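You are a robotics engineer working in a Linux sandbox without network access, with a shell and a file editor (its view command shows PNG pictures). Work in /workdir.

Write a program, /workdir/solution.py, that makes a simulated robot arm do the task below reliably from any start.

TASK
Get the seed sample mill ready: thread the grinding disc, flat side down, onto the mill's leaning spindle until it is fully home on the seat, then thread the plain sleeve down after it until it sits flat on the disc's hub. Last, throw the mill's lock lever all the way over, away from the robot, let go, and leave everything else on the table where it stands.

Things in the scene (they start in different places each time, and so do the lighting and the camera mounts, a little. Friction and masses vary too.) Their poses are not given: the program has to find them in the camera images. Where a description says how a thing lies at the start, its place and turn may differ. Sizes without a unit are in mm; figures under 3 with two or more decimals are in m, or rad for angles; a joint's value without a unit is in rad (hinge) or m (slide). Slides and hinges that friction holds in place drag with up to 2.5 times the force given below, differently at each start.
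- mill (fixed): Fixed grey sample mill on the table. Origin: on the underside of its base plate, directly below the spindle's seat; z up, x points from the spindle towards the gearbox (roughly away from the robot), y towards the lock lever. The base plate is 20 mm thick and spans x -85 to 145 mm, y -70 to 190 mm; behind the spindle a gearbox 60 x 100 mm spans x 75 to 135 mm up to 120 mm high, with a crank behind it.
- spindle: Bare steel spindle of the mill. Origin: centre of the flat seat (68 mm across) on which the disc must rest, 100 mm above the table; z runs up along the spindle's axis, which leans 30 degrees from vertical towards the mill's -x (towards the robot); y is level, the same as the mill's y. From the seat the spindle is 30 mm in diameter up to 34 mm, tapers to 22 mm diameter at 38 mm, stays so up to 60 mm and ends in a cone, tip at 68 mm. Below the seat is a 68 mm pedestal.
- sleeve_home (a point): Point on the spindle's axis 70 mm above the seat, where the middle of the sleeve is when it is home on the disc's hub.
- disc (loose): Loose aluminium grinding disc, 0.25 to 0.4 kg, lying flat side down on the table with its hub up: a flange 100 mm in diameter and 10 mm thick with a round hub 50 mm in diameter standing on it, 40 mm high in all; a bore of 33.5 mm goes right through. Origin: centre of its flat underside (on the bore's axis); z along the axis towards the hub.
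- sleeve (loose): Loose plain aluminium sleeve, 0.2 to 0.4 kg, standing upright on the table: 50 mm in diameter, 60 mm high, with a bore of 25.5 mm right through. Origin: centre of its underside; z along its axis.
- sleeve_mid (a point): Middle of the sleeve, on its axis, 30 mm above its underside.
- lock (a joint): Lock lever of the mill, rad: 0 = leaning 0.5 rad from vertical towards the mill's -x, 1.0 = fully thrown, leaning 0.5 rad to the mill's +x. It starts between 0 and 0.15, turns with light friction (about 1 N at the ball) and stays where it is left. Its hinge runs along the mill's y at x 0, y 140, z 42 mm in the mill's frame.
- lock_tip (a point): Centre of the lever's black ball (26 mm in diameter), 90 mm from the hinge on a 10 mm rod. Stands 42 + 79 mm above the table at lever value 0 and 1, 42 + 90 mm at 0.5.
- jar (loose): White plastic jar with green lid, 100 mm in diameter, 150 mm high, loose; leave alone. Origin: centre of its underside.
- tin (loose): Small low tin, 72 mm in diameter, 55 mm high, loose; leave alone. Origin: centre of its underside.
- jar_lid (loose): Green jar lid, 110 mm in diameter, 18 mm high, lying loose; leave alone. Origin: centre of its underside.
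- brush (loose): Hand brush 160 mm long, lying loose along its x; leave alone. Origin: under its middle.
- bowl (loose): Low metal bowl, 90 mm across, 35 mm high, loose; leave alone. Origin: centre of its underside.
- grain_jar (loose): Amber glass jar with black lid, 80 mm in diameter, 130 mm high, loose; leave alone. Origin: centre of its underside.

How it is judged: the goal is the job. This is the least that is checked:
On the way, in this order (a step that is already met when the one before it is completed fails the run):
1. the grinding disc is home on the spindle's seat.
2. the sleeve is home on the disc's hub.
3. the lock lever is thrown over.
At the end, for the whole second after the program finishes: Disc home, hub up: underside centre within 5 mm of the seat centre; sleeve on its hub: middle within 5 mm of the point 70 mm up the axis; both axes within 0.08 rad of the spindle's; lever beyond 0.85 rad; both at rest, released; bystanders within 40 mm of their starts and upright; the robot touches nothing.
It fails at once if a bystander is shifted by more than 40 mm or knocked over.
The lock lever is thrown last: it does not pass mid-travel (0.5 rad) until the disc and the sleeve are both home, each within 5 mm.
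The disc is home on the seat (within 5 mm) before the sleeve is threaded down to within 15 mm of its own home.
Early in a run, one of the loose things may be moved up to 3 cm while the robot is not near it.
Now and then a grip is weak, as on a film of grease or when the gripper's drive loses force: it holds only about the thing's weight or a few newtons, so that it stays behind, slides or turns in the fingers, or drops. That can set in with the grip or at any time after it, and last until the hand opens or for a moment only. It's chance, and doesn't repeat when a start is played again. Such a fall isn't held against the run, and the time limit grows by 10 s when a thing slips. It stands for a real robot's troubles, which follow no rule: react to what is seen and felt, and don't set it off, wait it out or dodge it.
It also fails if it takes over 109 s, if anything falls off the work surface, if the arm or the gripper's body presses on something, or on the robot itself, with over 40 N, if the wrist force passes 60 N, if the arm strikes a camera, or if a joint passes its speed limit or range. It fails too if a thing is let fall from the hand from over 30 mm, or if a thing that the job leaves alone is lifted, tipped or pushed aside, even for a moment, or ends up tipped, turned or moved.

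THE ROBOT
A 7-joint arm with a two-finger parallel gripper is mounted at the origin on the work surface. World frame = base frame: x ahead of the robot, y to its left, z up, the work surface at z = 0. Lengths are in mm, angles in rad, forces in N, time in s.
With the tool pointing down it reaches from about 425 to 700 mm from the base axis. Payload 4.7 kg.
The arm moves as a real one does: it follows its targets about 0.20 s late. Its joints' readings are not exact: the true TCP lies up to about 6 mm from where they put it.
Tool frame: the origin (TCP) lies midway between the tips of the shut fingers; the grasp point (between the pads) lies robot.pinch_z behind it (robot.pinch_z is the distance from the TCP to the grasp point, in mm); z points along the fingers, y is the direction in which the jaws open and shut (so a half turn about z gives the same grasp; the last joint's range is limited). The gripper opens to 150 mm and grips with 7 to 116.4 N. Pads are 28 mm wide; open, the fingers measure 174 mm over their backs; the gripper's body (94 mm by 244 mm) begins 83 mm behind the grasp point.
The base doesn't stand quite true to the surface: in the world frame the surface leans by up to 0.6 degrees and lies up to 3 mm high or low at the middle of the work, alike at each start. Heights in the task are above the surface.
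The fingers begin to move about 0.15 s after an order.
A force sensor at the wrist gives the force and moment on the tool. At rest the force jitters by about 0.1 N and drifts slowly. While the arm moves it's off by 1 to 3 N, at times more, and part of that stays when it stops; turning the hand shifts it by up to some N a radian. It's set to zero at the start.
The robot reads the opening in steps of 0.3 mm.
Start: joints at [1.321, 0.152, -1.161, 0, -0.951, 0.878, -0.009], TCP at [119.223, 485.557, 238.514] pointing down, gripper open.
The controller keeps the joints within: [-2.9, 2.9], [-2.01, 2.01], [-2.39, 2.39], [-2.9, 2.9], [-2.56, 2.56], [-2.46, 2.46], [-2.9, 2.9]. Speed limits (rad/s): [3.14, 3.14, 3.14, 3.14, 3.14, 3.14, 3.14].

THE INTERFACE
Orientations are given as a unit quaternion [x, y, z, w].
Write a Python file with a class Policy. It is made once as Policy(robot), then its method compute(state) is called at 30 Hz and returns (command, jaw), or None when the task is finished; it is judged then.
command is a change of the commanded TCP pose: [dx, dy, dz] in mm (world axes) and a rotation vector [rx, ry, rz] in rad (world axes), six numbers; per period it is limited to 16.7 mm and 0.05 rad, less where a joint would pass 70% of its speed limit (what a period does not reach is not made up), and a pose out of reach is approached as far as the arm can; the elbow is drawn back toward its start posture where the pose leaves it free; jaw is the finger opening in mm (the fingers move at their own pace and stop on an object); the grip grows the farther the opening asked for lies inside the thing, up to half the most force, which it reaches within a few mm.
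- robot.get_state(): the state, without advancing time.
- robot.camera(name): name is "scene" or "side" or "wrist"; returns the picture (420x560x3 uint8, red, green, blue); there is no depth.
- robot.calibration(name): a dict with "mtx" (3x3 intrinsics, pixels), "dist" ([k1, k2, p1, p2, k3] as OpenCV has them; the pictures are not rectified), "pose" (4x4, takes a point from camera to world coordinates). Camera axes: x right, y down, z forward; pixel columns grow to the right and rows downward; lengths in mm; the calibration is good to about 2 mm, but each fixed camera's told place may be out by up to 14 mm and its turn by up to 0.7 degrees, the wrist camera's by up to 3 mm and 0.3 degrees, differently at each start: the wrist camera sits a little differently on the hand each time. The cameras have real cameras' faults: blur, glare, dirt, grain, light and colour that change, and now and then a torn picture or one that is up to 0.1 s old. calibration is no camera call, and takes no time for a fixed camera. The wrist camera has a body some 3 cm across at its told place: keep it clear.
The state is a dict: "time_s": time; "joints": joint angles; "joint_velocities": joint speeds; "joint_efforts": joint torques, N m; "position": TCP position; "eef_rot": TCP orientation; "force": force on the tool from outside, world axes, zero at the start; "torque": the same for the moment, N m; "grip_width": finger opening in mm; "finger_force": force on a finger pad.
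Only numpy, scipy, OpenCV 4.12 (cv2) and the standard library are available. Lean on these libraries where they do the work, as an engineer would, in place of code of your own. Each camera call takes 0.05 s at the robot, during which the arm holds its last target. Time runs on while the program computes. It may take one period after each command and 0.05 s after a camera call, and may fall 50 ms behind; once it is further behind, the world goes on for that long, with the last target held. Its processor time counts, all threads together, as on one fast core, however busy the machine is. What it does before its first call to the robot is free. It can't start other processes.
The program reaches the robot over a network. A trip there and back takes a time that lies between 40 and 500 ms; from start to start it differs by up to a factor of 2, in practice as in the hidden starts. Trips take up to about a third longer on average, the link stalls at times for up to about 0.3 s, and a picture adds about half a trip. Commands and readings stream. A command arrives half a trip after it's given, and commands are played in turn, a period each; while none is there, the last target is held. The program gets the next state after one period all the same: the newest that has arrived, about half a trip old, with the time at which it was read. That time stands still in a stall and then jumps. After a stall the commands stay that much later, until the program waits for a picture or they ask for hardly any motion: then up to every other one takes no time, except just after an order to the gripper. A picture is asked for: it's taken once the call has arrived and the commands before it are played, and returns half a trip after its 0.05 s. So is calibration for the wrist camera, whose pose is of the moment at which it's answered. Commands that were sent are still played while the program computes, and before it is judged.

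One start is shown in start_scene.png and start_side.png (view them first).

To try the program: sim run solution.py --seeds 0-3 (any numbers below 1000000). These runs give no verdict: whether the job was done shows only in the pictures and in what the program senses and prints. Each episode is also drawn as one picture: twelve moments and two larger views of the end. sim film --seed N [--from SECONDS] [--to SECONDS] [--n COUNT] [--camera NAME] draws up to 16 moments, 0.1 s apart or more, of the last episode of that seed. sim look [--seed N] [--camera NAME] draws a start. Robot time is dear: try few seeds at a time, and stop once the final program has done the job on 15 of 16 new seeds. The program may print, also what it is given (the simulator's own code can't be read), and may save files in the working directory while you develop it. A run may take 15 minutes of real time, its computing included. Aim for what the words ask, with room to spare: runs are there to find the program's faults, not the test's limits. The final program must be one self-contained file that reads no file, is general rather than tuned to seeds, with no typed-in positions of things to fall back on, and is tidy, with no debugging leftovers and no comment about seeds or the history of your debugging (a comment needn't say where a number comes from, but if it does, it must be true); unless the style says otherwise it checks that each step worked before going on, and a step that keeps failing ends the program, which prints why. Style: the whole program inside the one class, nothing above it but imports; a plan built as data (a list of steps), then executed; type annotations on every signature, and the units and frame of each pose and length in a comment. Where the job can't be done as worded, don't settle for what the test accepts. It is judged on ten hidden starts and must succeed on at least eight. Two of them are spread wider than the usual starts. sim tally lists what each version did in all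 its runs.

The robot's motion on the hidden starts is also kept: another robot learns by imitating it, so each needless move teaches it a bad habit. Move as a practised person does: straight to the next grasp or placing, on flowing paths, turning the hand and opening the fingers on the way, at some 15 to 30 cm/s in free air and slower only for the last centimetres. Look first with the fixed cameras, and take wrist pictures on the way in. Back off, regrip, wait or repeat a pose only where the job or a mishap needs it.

View /workdir/start_scene.png

View /workdir/start_side.png

```bash
cd /workdir; ls -la; sim --help; sim run --help; sim look --help; sim film --help; nproc; python3 -c "import cv2,scipy,numpy;print(cv2.__version__,scipy.__version__,numpy.__version__)"
```

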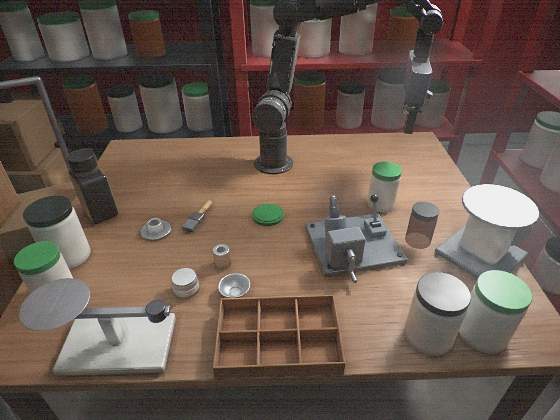

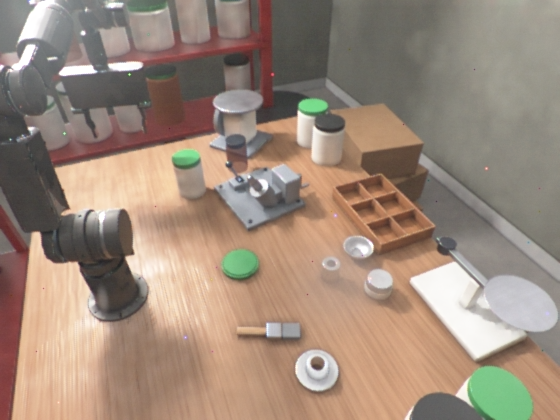

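```text
total 748
drwxr-xr-x  3 agent agent   4096 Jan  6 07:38 .
drwxr-xr-x 23 root  root    4096 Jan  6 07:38 ..
drwxr-xr-x  2 agent agent   4096 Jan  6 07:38 pics
-rw-r--r--  1 agent agent 443779 Jan  1  1970 start_scene.png
-rw-r--r--  1 agent agent 303889 Jan  1  1970 start_side.png
usage: sim [-h] {run,look,film,tally} ...

positional arguments:
  {run,look,film,tally}

options:
  -h, --help            show this help message and exit
usage: sim run [-h] [--seeds SEEDS] [--film] program

positional arguments:
  program

options:
  -h, --help     show this help message and exit
  --seeds SEEDS
  --film
usage: sim look [-h] [--seed SEED] [--camera CAMERA]

options:
  -h, --help       show this help message and exit
  --seed SEED
  --camera CAMERA
usage: sim film [-h] [--seed SEED] [--from START] [--to STOP] [--n N]
                [--camera CAMERA]

options:
  -h, --help       show this help message and exit
  --seed SEED
  --from START
  --to STOP
  --n N
  --camera CAMERA
4
4.12.0 1.16.1 2.3.5
```

```bash
cd /workdir; for s in 0 1; do for c in scene side wrist; do sim look --seed $s --camera $c; done; done; ls pics; sim tally
```

```text
picture: /workdir/pics/look_1.png
picture: /workdir/pics/look_2.png
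picture: /workdir/pics/look_3.png
picture: /workdir/pics/look_4.png
picture: /workdir/pics/look_5.png
picture: /workdir/pics/look_6.png
look_1.png
look_2.png
look_3.png
look_4.png
look_5.png
look_6.png
no runs yet
```

```bash
cd /workdir; python3 -c "
import cv2,numpy as np
im=[cv2.imread(f'pics/look_{i}.png') for i in range(1,7)]
print([i.shape for i in im])
cv2.imwrite('m.png',np.vstack([np.hstack(im[:3]),np.hstack(im[3:])]))"
```

View /workdir/m.png

```text
[(420, 560, 3), (420, 560, 3), (420, 560, 3), (420, 560, 3), (420, 560, 3), (420, 560, 3)]
```

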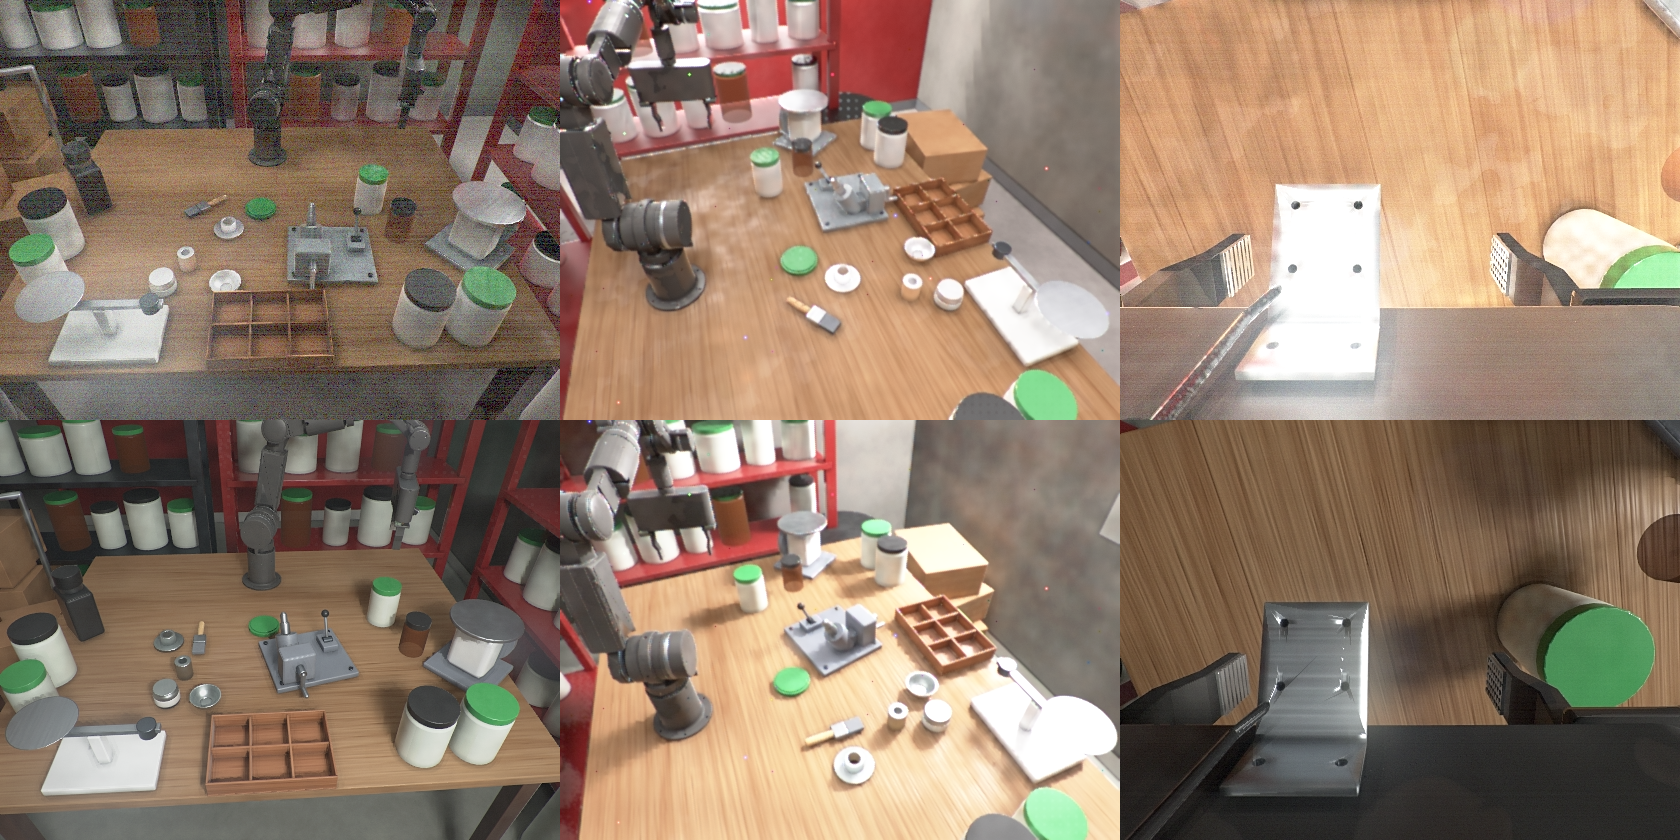

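```bash
cd /workdir; mkdir -p data; cat > probe.py <<'E'
import numpy as np, pickle, time, os
class Policy:
    def __init__(s, robot):
        s.r=robot; print([a for a in dir(robot) if not a.startswith('_')], robot.pinch_z)
    def compute(s, st):
        np.set_printoptions(precision=4,suppress=True)
        d={'state':st}
        print(st)
        for c in ['scene','side','wrist']:
            t=time.process_time()
            d[c]=(s.r.camera(c), s.r.calibration(c)); print(c,d[c][1], s.r.get_state()['time_s'])
        n=len(os.listdir('data'))
        pickle.dump(d,open(f'data/p{n}.pkl','wb'))
        return None
E
time sim run probe.py --seeds 0-1; ls data pics
```

```text
seed 0: ran (2.41 s)
  peaks (forces smoothed over 0.04 s; joint_speed as a share of its limit): {'wrist_N': 4.43, 'joint_speed': 0.02}
  printed:
    ['Unreachable', 'calibration', 'camera', 'get_state', 'pinch_z'] 11.5
    {'time_s': 0.0, 'joints': array([ 1.3246,  0.1591, -1.1717,  0.0045, -0.9564,  0.8737, -0.0093]), 'joint_velocities': array([-0.0024, -0.0209,  0.0047, -0.003 , -0.0052,  0.0184,  0.0001]), 'joint_efforts': array([ -0.207 , -28.7651,  22.832 ,  -0.9302,   2.7474,   0.0359,
             0.0306]), 'position': array([114.3029, 482.0683, 229.4098]), 'eef_rot': array([-0.619 ,  0.7853, -0.0042, -0.009 ]), 'force': array([0., 0., 0.]), 'torque': array([-0.0028, -0.0018, -0.0042]), 'finger_force': 0.0, 'grip_width': 149.863}
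    scene {'mtx': array([[405.7433,   0.    , 281.18  ],
           [  0.    , 405.8892, 209.5817],
           [  0.    ,   0.    ,   1.    ]]), 'dist': array([ 0.0087, -0.0566, -0.0003,  0.0001,  0.0376]), 'pose': array([[   0.0385,    0.6285,   -0.7768, 1458.2568],
           [   0.9991,   -0.0085,    0.0427,   -9.3773],
           [   0.0202,   -0.7778,   -0.6282,  915.8832],
           [   0.    ,    0.    ,    0.    ,    1.    ]])} 0.2083
    side {'mtx': array([[379.8462,   0.    , 276.07  ],
           [  0.    , 379.3737, 211.2325],
           [  0.    ,   0.    ,   1.    ]]), 'dist': array([-0.0552,  0.0623, -0.0002,  0.0015, -0.0211]), 'pose': array([[   0.9393,   -0.2312,    0.2536,  199.1496],
           [  -0.3431,   -0.6162,    0.7089, -778.3618],
           [  -0.0076,   -0.7529,   -0.6581,  860.5615],
           [   0.    ,    0.    ,    0.    ,    1.    ]])} 0.5583
    wrist {'mtx': array([[341.1538,   0.    , 281.9062],
           [  0.    , 340.7862, 209.0012],
           [  0.    ,   0.    ,   1.    ]]), 'dist': array([-0.055 ,  0.063 , -0.001 ,  0.0001, -0.0207]), 'pose': array([[  0.9721,  -0.2256,  -0.064 , 154.6095],
           [ -0.2344,  -0.9399,  -0.2484, 556.2045],
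           [ -0.0041,   0.2564,  -0.9666, 429.7861],
           [  0.    ,   0.    ,   0.    ,   1.    ]])} 1.0083
seed 1: ran (2.24 s)
  peaks (forces smoothed over 0.04 s; joint_speed as a share of its limit): {'wrist_N': 4.43, 'joint_speed': 0.02}
  printed:
    ['Unreachable', 'calibration', 'camera', 'get_state', 'pinch_z'] 11.5
    {'time_s': 0.0, 'joints': array([ 1.3247,  0.1591, -1.1717,  0.0045, -0.9564,  0.8737, -0.0093]), 'joint_velocities': array([-0.0022, -0.0205,  0.007 , -0.0019, -0.0051,  0.0175,  0.0004]), 'joint_efforts': array([ -0.2026, -28.7319,  22.8479,  -0.8908,   2.7769,   0.0486,
             0.0301]), 'position': array([114.2995, 482.0569, 229.4007]), 'eef_rot': array([-0.619 ,  0.7853, -0.0042, -0.009 ]), 'force': array([0., 0., 0.]), 'torque': array([ 0.0041, -0.0094,  0.0028]), 'finger_force': 0.0, 'grip_width': 149.863}
    scene {'mtx': array([[405.7433,   0.    , 281.18  ],
           [  0.    , 405.8892, 209.5817],
           [  0.    ,   0.    ,   1.    ]]), 'dist': array([ 0.0087, -0.0566, -0.0003,  0.0001,  0.0376]), 'pose': array([[   0.0629,    0.616 ,   -0.7852, 1464.3074],
           [   0.9978,   -0.0226,    0.0622,  -28.0166],
           [   0.0206,   -0.7874,   -0.6161,  869.6409],
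           [   0.    ,    0.    ,    0.    ,    1.    ]])} 0.1833
    side {'mtx': array([[379.8462,   0.    , 276.07  ],
           [  0.    , 379.3737, 211.2325],
           [  0.    ,   0.    ,   1.    ]]), 'dist': array([-0.0552,  0.0623, -0.0002,  0.0015, -0.0211]), 'pose': array([[   0.9295,   -0.2674,    0.2541,  199.0077],
           [  -0.3677,   -0.6145,    0.698 , -765.011 ],
           [  -0.0305,   -0.7422,   -0.6695,  876.0694],
           [   0.    ,    0.    ,    0.    ,    1.    ]])} 0.45
    wrist {'mtx': array([[341.1538,   0.    , 281.9062],
           [  0.    , 340.7862, 209.0012],
           [  0.    ,   0.    ,   1.    ]]), 'dist': array([-0.055 ,  0.063 , -0.001 ,  0.0001, -0.0207]), 'pose': array([[  0.9721,  -0.2255,  -0.0641, 154.6054],
           [ -0.2344,  -0.9398,  -0.2486, 556.1909],
           [ -0.0041,   0.2567,  -0.9665, 429.6481],
           [  0.    ,   0.    ,   0.    ,   1.    ]])} 0.8833
2 run
data:
p0.pkl
p1.pkl

pics:
look_1.png
look_2.png
look_3.png
look_4.png
look_5.png
look_6.png

real	0m3.951s
user	0m0.025s
sys	0m0.004s
```

```bash
cd /workdir; cat > probe.py <<'E'
import numpy as np, pickle, time, os
class Policy:
    def __init__(s, robot): s.r=robot
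    def compute(s, st):
        d={'state':st}
        for c in ['scene','side']:
            d[c]=(s.r.camera(c), s.r.calibration(c))
        print(s.r.get_state()['time_s'])
        n=len(os.listdir('data'))
        pickle.dump(d,open(f'data/p{n}.pkl','wb'))
        return None
E
for s in $(seq 2 17); do sim run probe.py --seeds $s | tr '\n' ' ' | cut -c1-250; echo; done; ls data
python3 -c "
import cv2,numpy as np,pickle
for c in ['scene','side']:
  im=[pickle.load(open(f'data/p{i}.pkl','rb'))[c][0][:,:,::-1] for i in range(2,18)]
  if c=='scene': im=[i[120:360,60:500] for i in im]
  else: im=[i[120:420,80:520] for i in im]
  cv2.imwrite(c+'.png',np.vstack([np.hstack(im[k:k+4]) for k in range(0,16,4)]))"
```

View /workdir/scene.png

View /workdir/side.png

```text
seed 2: ran (1.84 s)   peaks (forces smoothed over 0.04 s; joint_speed as a share of its limit): {'wrist_N': 4.43, 'joint_speed': 0.02}   printed:     0.4833 1 run 

seed 3: ran (1.88 s)   peaks (forces smoothed over 0.04 s; joint_speed as a share of its limit): {'wrist_N': 4.43, 'joint_speed': 0.02}   printed:     0.5083 1 run 

seed 4: ran (1.86 s)   peaks (forces smoothed over 0.04 s; joint_speed as a share of its limit): {'wrist_N': 4.43, 'joint_speed': 0.02}   printed:     0.4917 1 run 

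seed 5: ran (2.06 s)   peaks (forces smoothed over 0.04 s; joint_speed as a share of its limit): {'wrist_N': 4.43, 'joint_speed': 0.02}   printed:     0.6833 1 run 

seed 6: ran (1.97 s)   peaks (forces smoothed over 0.04 s; joint_speed as a share of its limit): {'wrist_N': 4.43, 'joint_speed': 0.02}   printed:     0.575 1 run 

seed 7: ran (1.85 s)   peaks (forces smoothed over 0.04 s; joint_speed as a share of its limit): {'wrist_N': 4.43, 'joint_speed': 0.02}   printed:     0.4833 1 run 

seed 8: ran (1.82 s)   peaks (forces smoothed over 0.04 s; joint_speed as a share of its limit): {'wrist_N': 4.43, 'joint_speed': 0.02}   printed:     0.4583 1 run 

seed 9: ran (1.87 s)   peaks (forces smoothed over 0.04 s; joint_speed as a share of its limit): {'wrist_N': 4.43, 'joint_speed': 0.02}   printed:     0.5 1 run 

seed 10: ran (1.86 s)   peaks (forces smoothed over 0.04 s; joint_speed as a share of its limit): {'wrist_N': 4.43, 'joint_speed': 0.02}   printed:     0.475 1 run 

seed 11: ran (1.87 s)   peaks (forces smoothed over 0.04 s; joint_speed as a share of its limit): {'wrist_N': 4.43, 'joint_speed': 0.02}   printed:     0.5 1 run 

seed 12: ran (2.02 s)   peaks (forces smoothed over 0.04 s; joint_speed as a share of its limit): {'wrist_N': 4.43, 'joint_speed': 0.02}   printed:     0.6 1 run 

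seed 13: ran (1.98 s)   peaks (forces smoothed over 0.04 s; joint_speed as a share of its limit): {'wrist_N': 4.43, 'joint_speed': 0.02}   printed:     0.5833 1 run 

seed 14: ran (2.01 s)   peaks (forces smoothed over 0.04 s; joint_speed as a share of its limit): {'wrist_N': 4.43, 'joint_speed': 0.02}   printed:     0.6167 1 run 

seed 15: ran (1.81 s)   peaks (forces smoothed over 0.04 s; joint_speed as a share of its limit): {'wrist_N': 4.43, 'joint_speed': 0.02}   printed:     0.45 1 run 

seed 16: ran (1.89 s)   peaks (forces smoothed over 0.04 s; joint_speed as a share of its limit): {'wrist_N': 4.43, 'joint_speed': 0.02}   printed:     0.5083 1 run 

seed 17: ran (1.73 s)   peaks (forces smoothed over 0.04 s; joint_speed as a share of its limit): {'wrist_N': 4.43, 'joint_speed': 0.02}   printed:     0.3833 1 run 

p0.pkl
p1.pkl
p10.pkl
p11.pkl
p12.pkl
p13.pkl
p14.pkl
p15.pkl
p16.pkl
p17.pkl
p2.pkl
p3.pkl
p4.pkl
p5.pkl
p6.pkl
p7.pkl
p8.pkl
p9.pkl
```

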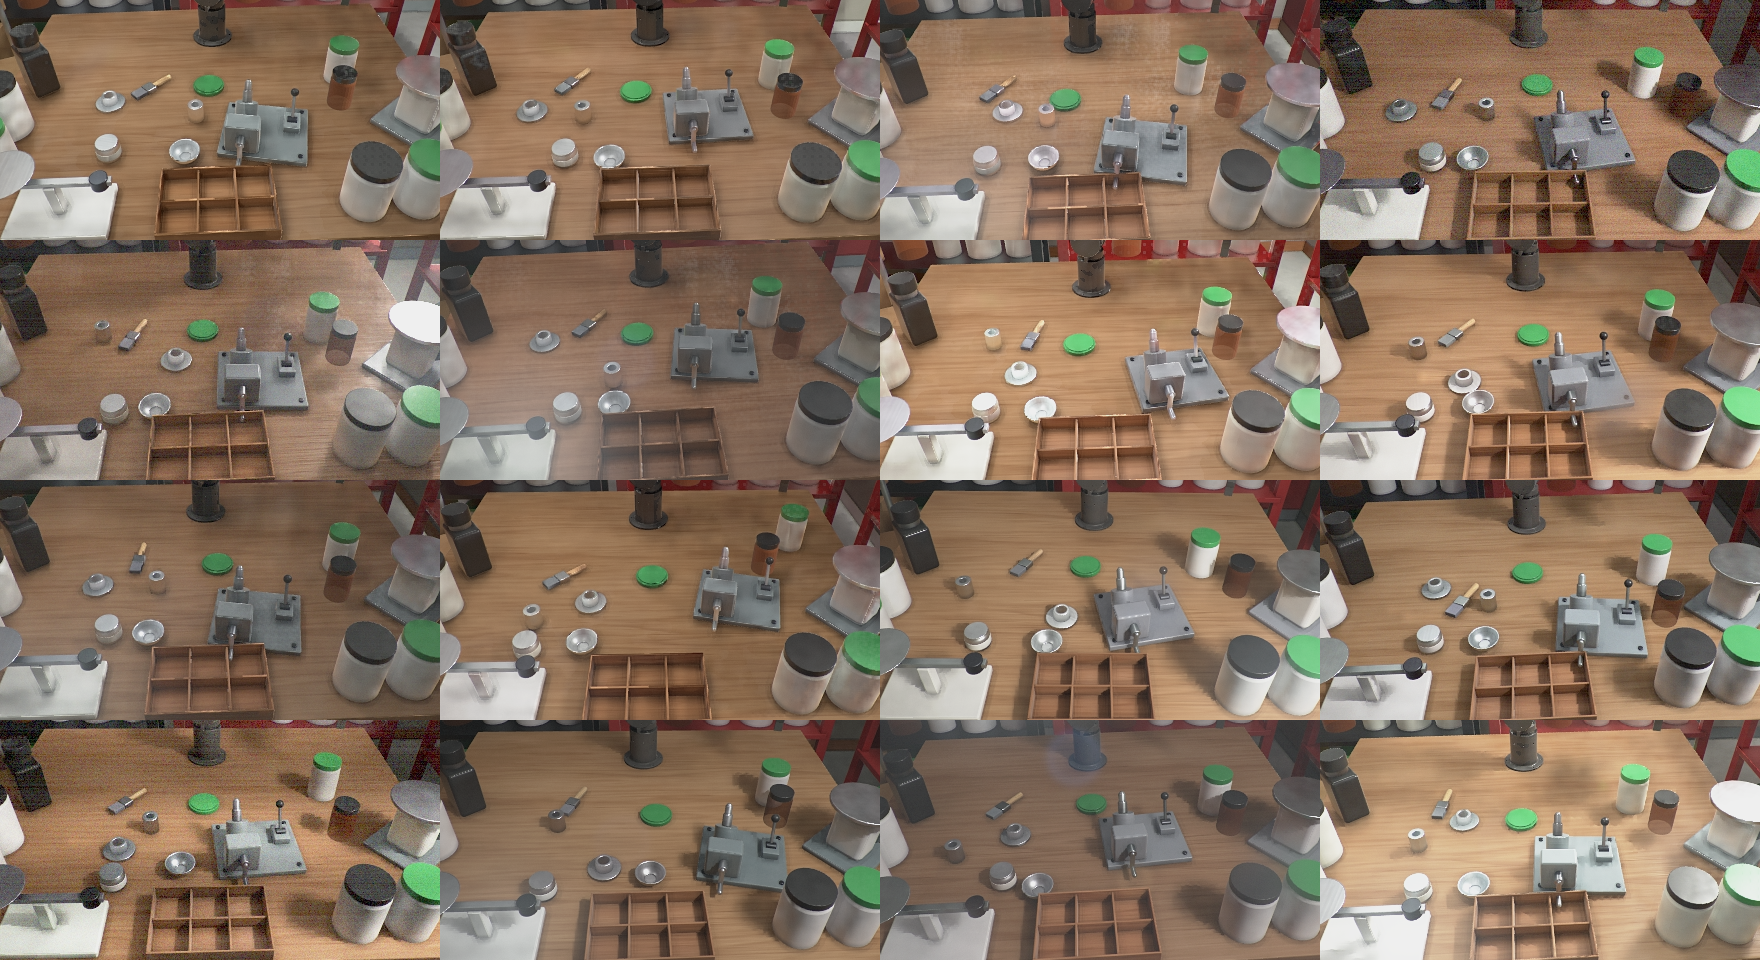

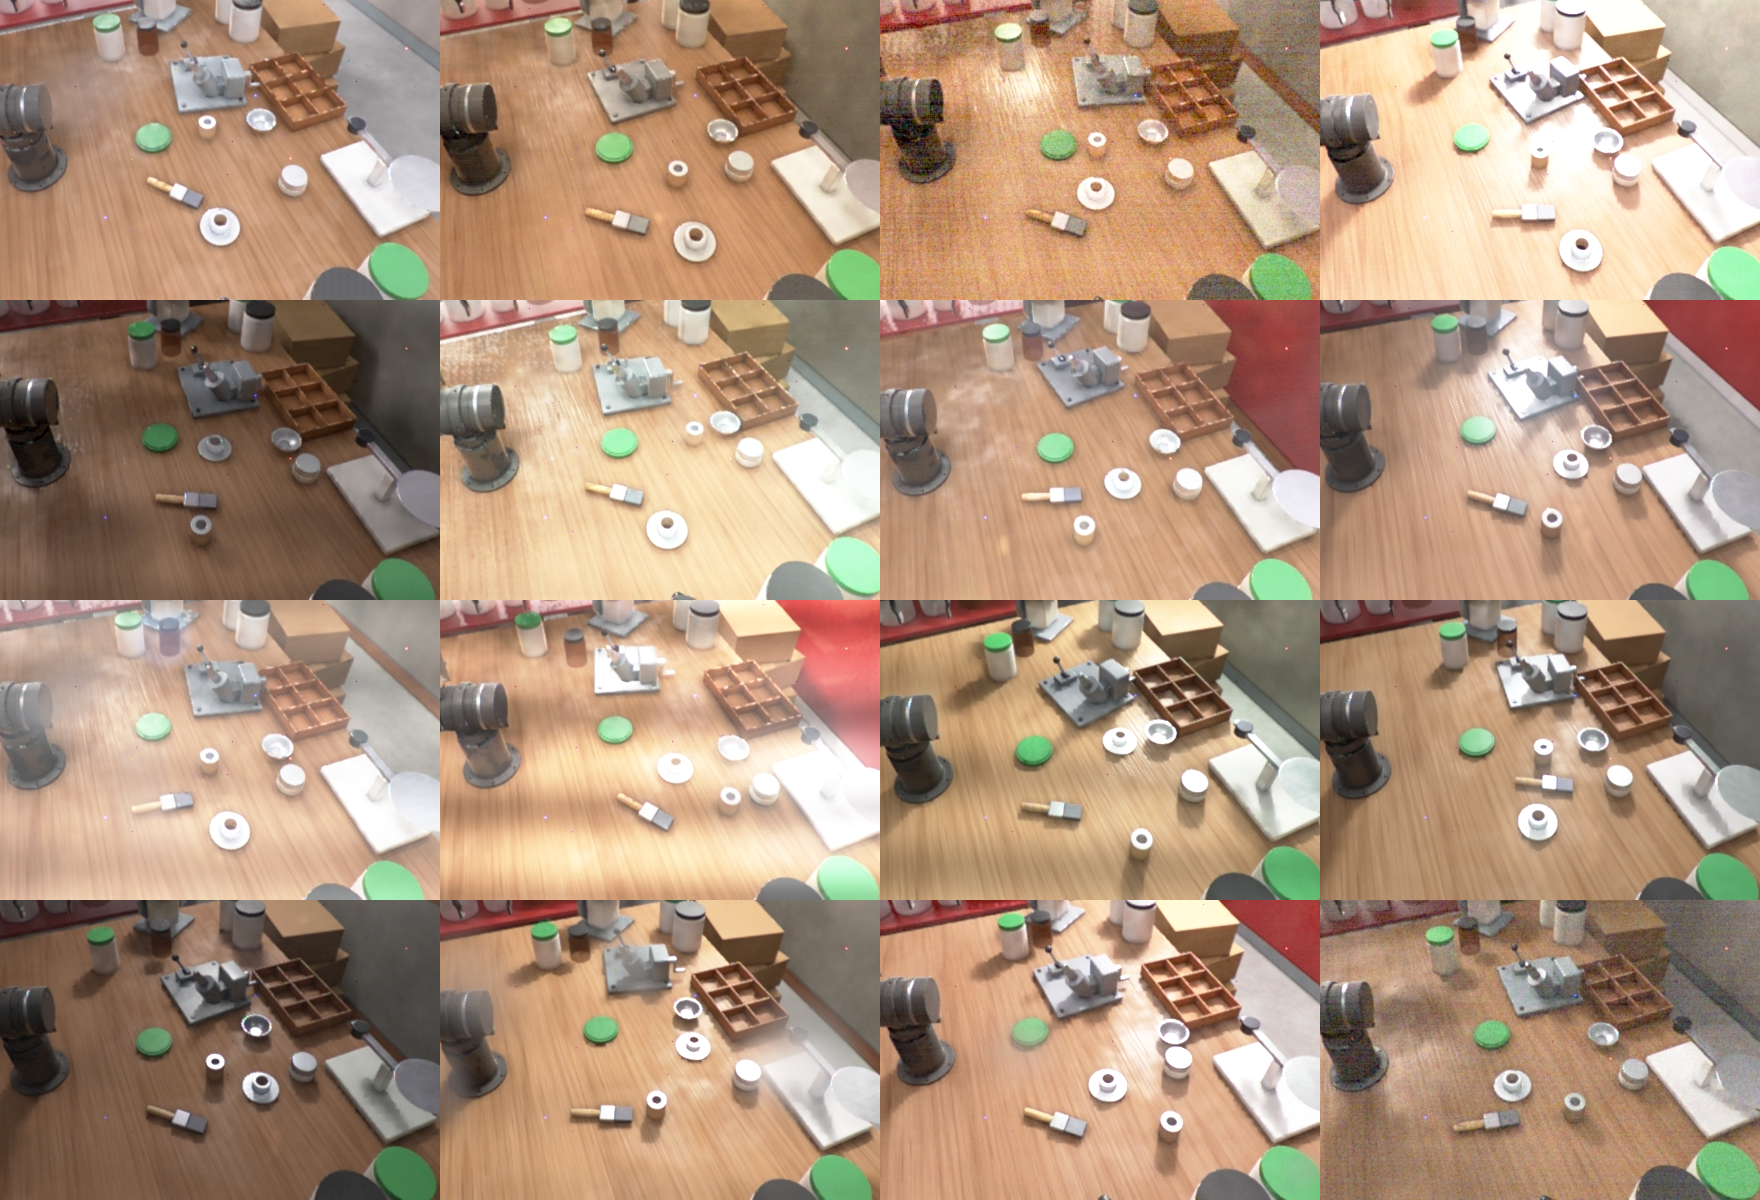

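```bash
cd /workdir; cat > vis.py <<'E'
import numpy as np, cv2, pickle, time
from scipy import ndimage
from scipy.spatial.transform import Rotation as Rot
def view(img,cal,sig=0.8):
    K=cal['mtx']; im=cv2.undistort(img,K,cal['dist'])
    f=cv2.cvtColor(im.astype(np.float32)/255,cv2.COLOR_RGB2Lab)
    f=cv2.GaussianBlur(f,(0,0),sig)
    f[...,1:]=cv2.GaussianBlur(f[...,1:],(0,0),0.7)*1.5
    gx=cv2.Scharr(f,-1,1,0)/32; gy=cv2.Scharr(f,-1,0,1)/32
    a=(gx*gx).sum(2); b=(gy*gy).sum(2); c=(gx*gy).sum(2)
    e=a+b
    floor=4*np.median(e)+0.5*cv2.GaussianBlur(e,(0,0),4)
    E=np.dstack([a-b,2*c])/(e+floor)[...,None]
    T=np.array(cal['pose']); P=K@np.linalg.inv(T)[:3]
    return dict(im=im,E=E,P=P,eye=T[:3,3],K=K)
def proj(v,p):
    q=p@v['P'][:,:3].T+v['P'][:,3]
    return q[...,:2]/q[...,2:]
def ring(r,z,n=24,a0=0,a1=2*np.pi):
    a=a0+(np.arange(n)+.5)/n*(a1-a0)
    return np.c_[r*np.cos(a),r*np.sin(a),np.full(n,z),-np.sin(a),np.cos(a),0*a]
def line(a,b,n):
    a=np.array(a,float);b=np.array(b,float);t=(np.arange(n)+.5)/n
    return np.c_[a+t[:,None]*(b-a),np.tile((b-a)/np.linalg.norm(b-a),(n,1))]
def sides(r,z0,z1,n):
    return np.vstack([line((0,s*r,z0),(0,s*r,z1),n) for s in(-1,1)])
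H=np.pi/2
# x toward the camera
ROUND={'disc':np.vstack([ring(50,10,24,-2.3,2.3),ring(50,0,8,-1.2,1.2),ring(25,40,14),ring(16.75,40,14),sides(25,12,38,2),ring(25,10,6,-H,H)]),
'sleeve':np.vstack([ring(25,60,18),ring(12.75,60,14),sides(25,3,57,4),ring(25,0,6,-H,H)]),
'tin':np.vstack([ring(36,55,24),sides(36,3,52,4),ring(36,0,10,-H,H)]),
'bowl':np.vstack([ring(45,35,32)]),
'lid':np.vstack([ring(55,18,32),ring(55,0,12,-H,H)])}
def score(v,model,xy,yaw):
    c,s=np.cos(yaw)[:,None],np.sin(yaw)[:,None]
    def put(p): return np.stack([c*p[:,0]-s*p[:,1]+xy[:,:1],s*p[:,0]+c*p[:,1]+xy[:,1:],0*c+p[:,2]],-1).astype(np.float32)
    u=proj(v,put(model[:,:3])).astype(np.float32); t=proj(v,put(model[:,:3]+model[:,3:]))-u
    e=cv2.remap(v['E'],u,None,cv2.INTER_LINEAR) if len(u)<32000 else np.vstack([cv2.remap(v['E'],k,None,cv2.INTER_LINEAR) for k in np.array_split(u,len(u)//30000+1)])
    return ((e[...,0]*(t[...,1]**2-t[...,0]**2)-2*e[...,1]*t[...,0]*t[...,1])/(t**2).sum(-1)).mean(1)
def rect(x0,x1,y0,y1,z,n):
    c=[(x0,y0,z),(x1,y0,z),(x1,y1,z),(x0,y1,z)]
    return np.vstack([line(c[i],c[(i+1)%4],n) for i in range(4)])
MILL=np.vstack([rect(-85,145,-70,190,20,10),rect(75,135,-50,50,120,4)])
def load(i): return pickle.load(open(f'data/p{i}.pkl','rb'))
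E
cat > t1.py <<'E'
from vis import *
xs=np.arange(330,760,3.);ys=np.arange(-480,120,3.)
G=np.stack(np.meshgrid(xs,ys,indexing='ij'),-1).reshape(-1,2)
out=[]
for i in range(18):
    d=load(i); V=[view(*d[c]) for c in('scene','side')]
    t=time.time()
    row=f'{i}'
    ims=[v['im'].copy() for v in V]
    for k,col in zip(['disc','sleeve','tin','bowl'],[(255,0,0),(0,0,255),(0,255,0),(255,255,0)]):
        S=[score(v,ROUND[k],G,np.arctan2(*(v['eye'][:2]-G).T[::-1])).reshape(len(xs),-1) for v in V]
        D=[ndimage.maximum_filter(s,11) for s in S]
        tot=D[0]+D[1]
        a,b=np.unravel_index(ndimage.uniform_filter(tot,3).argmax(),tot.shape)
        ps=[]
        for s,v,im in zip(S,V,ims):
            m=np.hypot(*(G-[xs[a],ys[b]]).T)<26
            j=np.where(m,s.ravel(),-9).argmax(); ps.append(G[j])
            row+=f' {s.ravel()[j]:.2f}'
            u=proj(v,np.r_[G[j],0]); cv2.circle(im,tuple(u.astype(int)),2,col,-1)
        sec=np.where(np.hypot(*(G-[xs[a],ys[b]]).T)>55,tot.ravel(),0).max()
        row+=f' {k} {np.mean(ps,0)} {ps[0]-ps[1]} [{tot.max():.2f} {sec:.2f}] |'
    print(row,time.time()-t)
    out.append(ims[1][170:420,180:440,::-1])
cv2.imwrite('m.png',np.vstack([np.hstack(out[k:k+6]) for k in range(0,18,6)]))
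E
python3 t1.py
```

View /workdir/m.png

```text
0 0.54 0.53 disc [ 402.  -325.5] [24. 15.] [1.07 0.75] | 0.61 0.55 sleeve [ 556.5 -255. ] [27. 18.] [1.16 0.47] | 0.48 0.61 tin [ 657.  -289.5] [30. 21.] [1.10 0.53] | 0.79 0.69 bowl [ 672. -180.] [24. 18.] [1.48 1.00] | 1.3083038330078125
1 0.43 0.53 disc [ 439.5 -132. ] [-15.   6.] [0.95 0.70] | 0.41 0.55 sleeve [ 597. -246.] [-6.  6.] [0.96 0.65] | 0.36 0.68 tin [ 682.5 -300. ] [-3.  6.] [1.04 0.58] | 0.58 0.82 bowl [ 690. -126.] [-6.  6.] [1.40 1.02] | 1.1761269569396973
2 0.53 0.56 disc [ 426.  -340.5] [0. 9.] [1.09 0.78] | 0.53 0.56 sleeve [510.  -49.5] [-6.  3.] [1.09 0.63] | 0.57 0.71 tin [ 657. -303.] [-6.  6.] [1.28 0.66] | 0.81 0.77 bowl [679.5 -78. ] [-9.  0.] [1.59 1.17] | 1.1858601570129395
3 0.57 0.56 disc [ 471.  -397.5] [12.  3.] [1.13 0.82] | 0.53 0.59 sleeve [ 507.  -226.5] [12.  3.] [1.11 0.60] | 0.58 0.60 tin [ 676.5 -258. ] [9. 6.] [1.18 0.66] | 0.81 0.75 bowl [ 699. -132.] [12.  6.] [1.56 1.19] | 1.1848680973052979
4 0.55 0.44 disc [ 420. -261.] [-12.   0.] [0.98 0.65] | 0.48 0.42 sleeve [ 471.  -124.5] [-12.   3.] [0.90 0.55] | 0.57 0.40 tin [ 655.5 -286.5] [-3.  3.] [0.97 0.54] | 0.80 0.59 bowl [ 654. -123.] [-6.  6.] [1.38 1.10] | 1.2197489738464355
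5 0.40 0.49 disc [ 460.5 -423. ] [  3. -12.] [0.90 0.67] | 0.53 0.36 sleeve [ 468. -162.] [24. 30.] [0.89 0.48] | 0.38 0.47 tin [ 679.5 -277.5] [  3. -15.] [0.86 0.55] | 0.67 0.57 bowl [ 690.  -166.5] [ 0. -9.] [1.24 0.94] | 1.2297747135162354
6 0.52 0.55 disc [502.5 -91.5] [  3. -15.] [1.07 0.78] | 0.45 0.60 sleeve [ 378. -342.] [ 12. -12.] [1.05 0.73] | 0.46 0.60 tin [ 714. -255.] [  0. -12.] [1.05 0.62] | 0.69 0.77 bowl [ 712.5 -142.5] [ 3. -9.] [1.46 1.18] | 1.227721929550171
7 0.62 0.52 disc [ 387.  -352.5] [-6.  3.] [1.14 0.79] | 0.56 0.51 sleeve [ 582. -117.] [0. 0.] [1.07 0.68] | 0.61 0.63 tin [ 697.5 -237. ] [-3.  0.] [1.24 0.64] | 0.76 0.79 bowl [ 691.5 -109.5] [-3.  3.] [1.55 1.11] | 1.2089240550994873
8 0.57 0.55 disc [ 541.5 -240. ] [27. 18.] [1.12 0.79] | 0.51 0.61 sleeve [ 388.5 -348. ] [33. 18.] [1.11 0.48] | 0.52 0.67 tin [ 697.5 -315. ] [27. 18.] [1.19 0.59] | 0.75 0.81 bowl [ 712.5 -162. ] [27. 18.] [1.56 0.87] | 1.1862494945526123
9 0.58 0.59 disc [ 583.5 -181.5] [15.  3.] [1.17 0.78] | 0.63 0.66 sleeve [ 453. -342.] [18.  6.] [1.28 0.60] | 0.41 0.58 tin [ 697.5 -286.5] [15.  3.] [0.99 0.62] | 0.66 0.64 bowl [ 688.5 -127.5] [15.  3.] [1.30 1.14] | 1.222998857498169
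10 0.51 0.52 disc [ 457.5 -339. ] [15.  0.] [1.03 0.82] | 0.54 0.55 sleeve [ 475.5 -142.5] [15. -3.] [1.08 0.50] | 0.51 0.64 tin [ 664.5 -268.5] [ 9. -3.] [1.15 0.62] | 0.80 0.78 bowl [ 684.  -151.5] [12. -3.] [1.58 1.15] | 1.1516015529632568
11 0.56 0.44 disc [ 504. -186.] [-12. -18.] [1.00 0.76] | 0.55 0.52 sleeve [ 591. -345.] [ -6. -12.] [1.07 0.67] | 0.46 0.51 tin [ 699.  -340.5] [-12. -15.] [0.97 0.62] | 0.81 0.67 bowl [ 688.5 -187.5] [ -9. -15.] [1.48 1.11] | 1.0917384624481201
12 0.61 0.49 disc [579. -90.] [30. -6.] [1.11 0.67] | 0.56 0.61 sleeve [ 472.5 -409.5] [33.  3.] [1.17 0.58] | 0.47 0.64 tin [ 676.5 -321. ] [21. -6.] [1.11 0.56] | 0.78 0.62 bowl [ 700.5 -126. ] [27.  0.] [1.40 0.94] | 1.287952184677124
13 0.59 0.59 disc [ 411. -312.] [12.  6.] [1.19 0.79] | 0.65 0.46 sleeve [ 507. -129.] [12.  6.] [1.11 0.57] | 0.57 0.68 tin [ 658.5 -288. ] [9. 6.] [1.25 0.74] | 0.82 0.70 bowl [ 667.5 -138. ] [ 9. 12.] [1.52 1.14] | 1.1221275329589844
14 0.42 0.62 disc [ 565.5 -273. ] [15. 18.] [1.04 0.78] | 0.48 0.61 sleeve [ 466.5 -186. ] [15. 18.] [1.08 0.55] | 0.31 0.62 tin [ 699.  -265.5] [18. 15.] [0.93 0.65] | 0.67 0.60 bowl [643.5 -84. ] [15. 18.] [1.27 1.09] | 1.1932077407836914
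15 0.59 0.51 disc [ 622.5 -121.5] [15.  9.] [1.10 0.83] | 0.46 0.63 sleeve [ 436.5 -282. ] [21. 12.] [1.10 0.57] | 0.38 0.59 tin [ 702. -282.] [18. 12.] [0.97 0.74] | 0.77 0.63 bowl [669.    7.5] [12. 15.] [1.40 1.18] | 1.0565645694732666
16 0.53 0.57 disc [ 477.  -244.5] [18. 27.] [1.10 0.73] | 0.59 0.62 sleeve [ 565.5 -415.5] [21. 33.] [1.17 0.65] | 0.44 0.61 tin [ 675. -255.] [12. 24.] [1.05 0.63] | 0.68 0.64 bowl [ 718.5 -154.5] [ 9. 27.] [1.32 0.97] | 1.2104437351226807
17 0.59 0.53 disc [ 390. -216.] [24.  6.] [1.12 0.76] | 0.64 0.53 sleeve [ 505.5 -348. ] [27.  6.] [1.17 0.46] | 0.53 0.44 tin [ 699.  -313.5] [24.  9.] [0.97 0.56] | 0.81 0.68 bowl [ 696. -159.] [24.  6.] [1.49 1.02] | 1.1246750354766846
```

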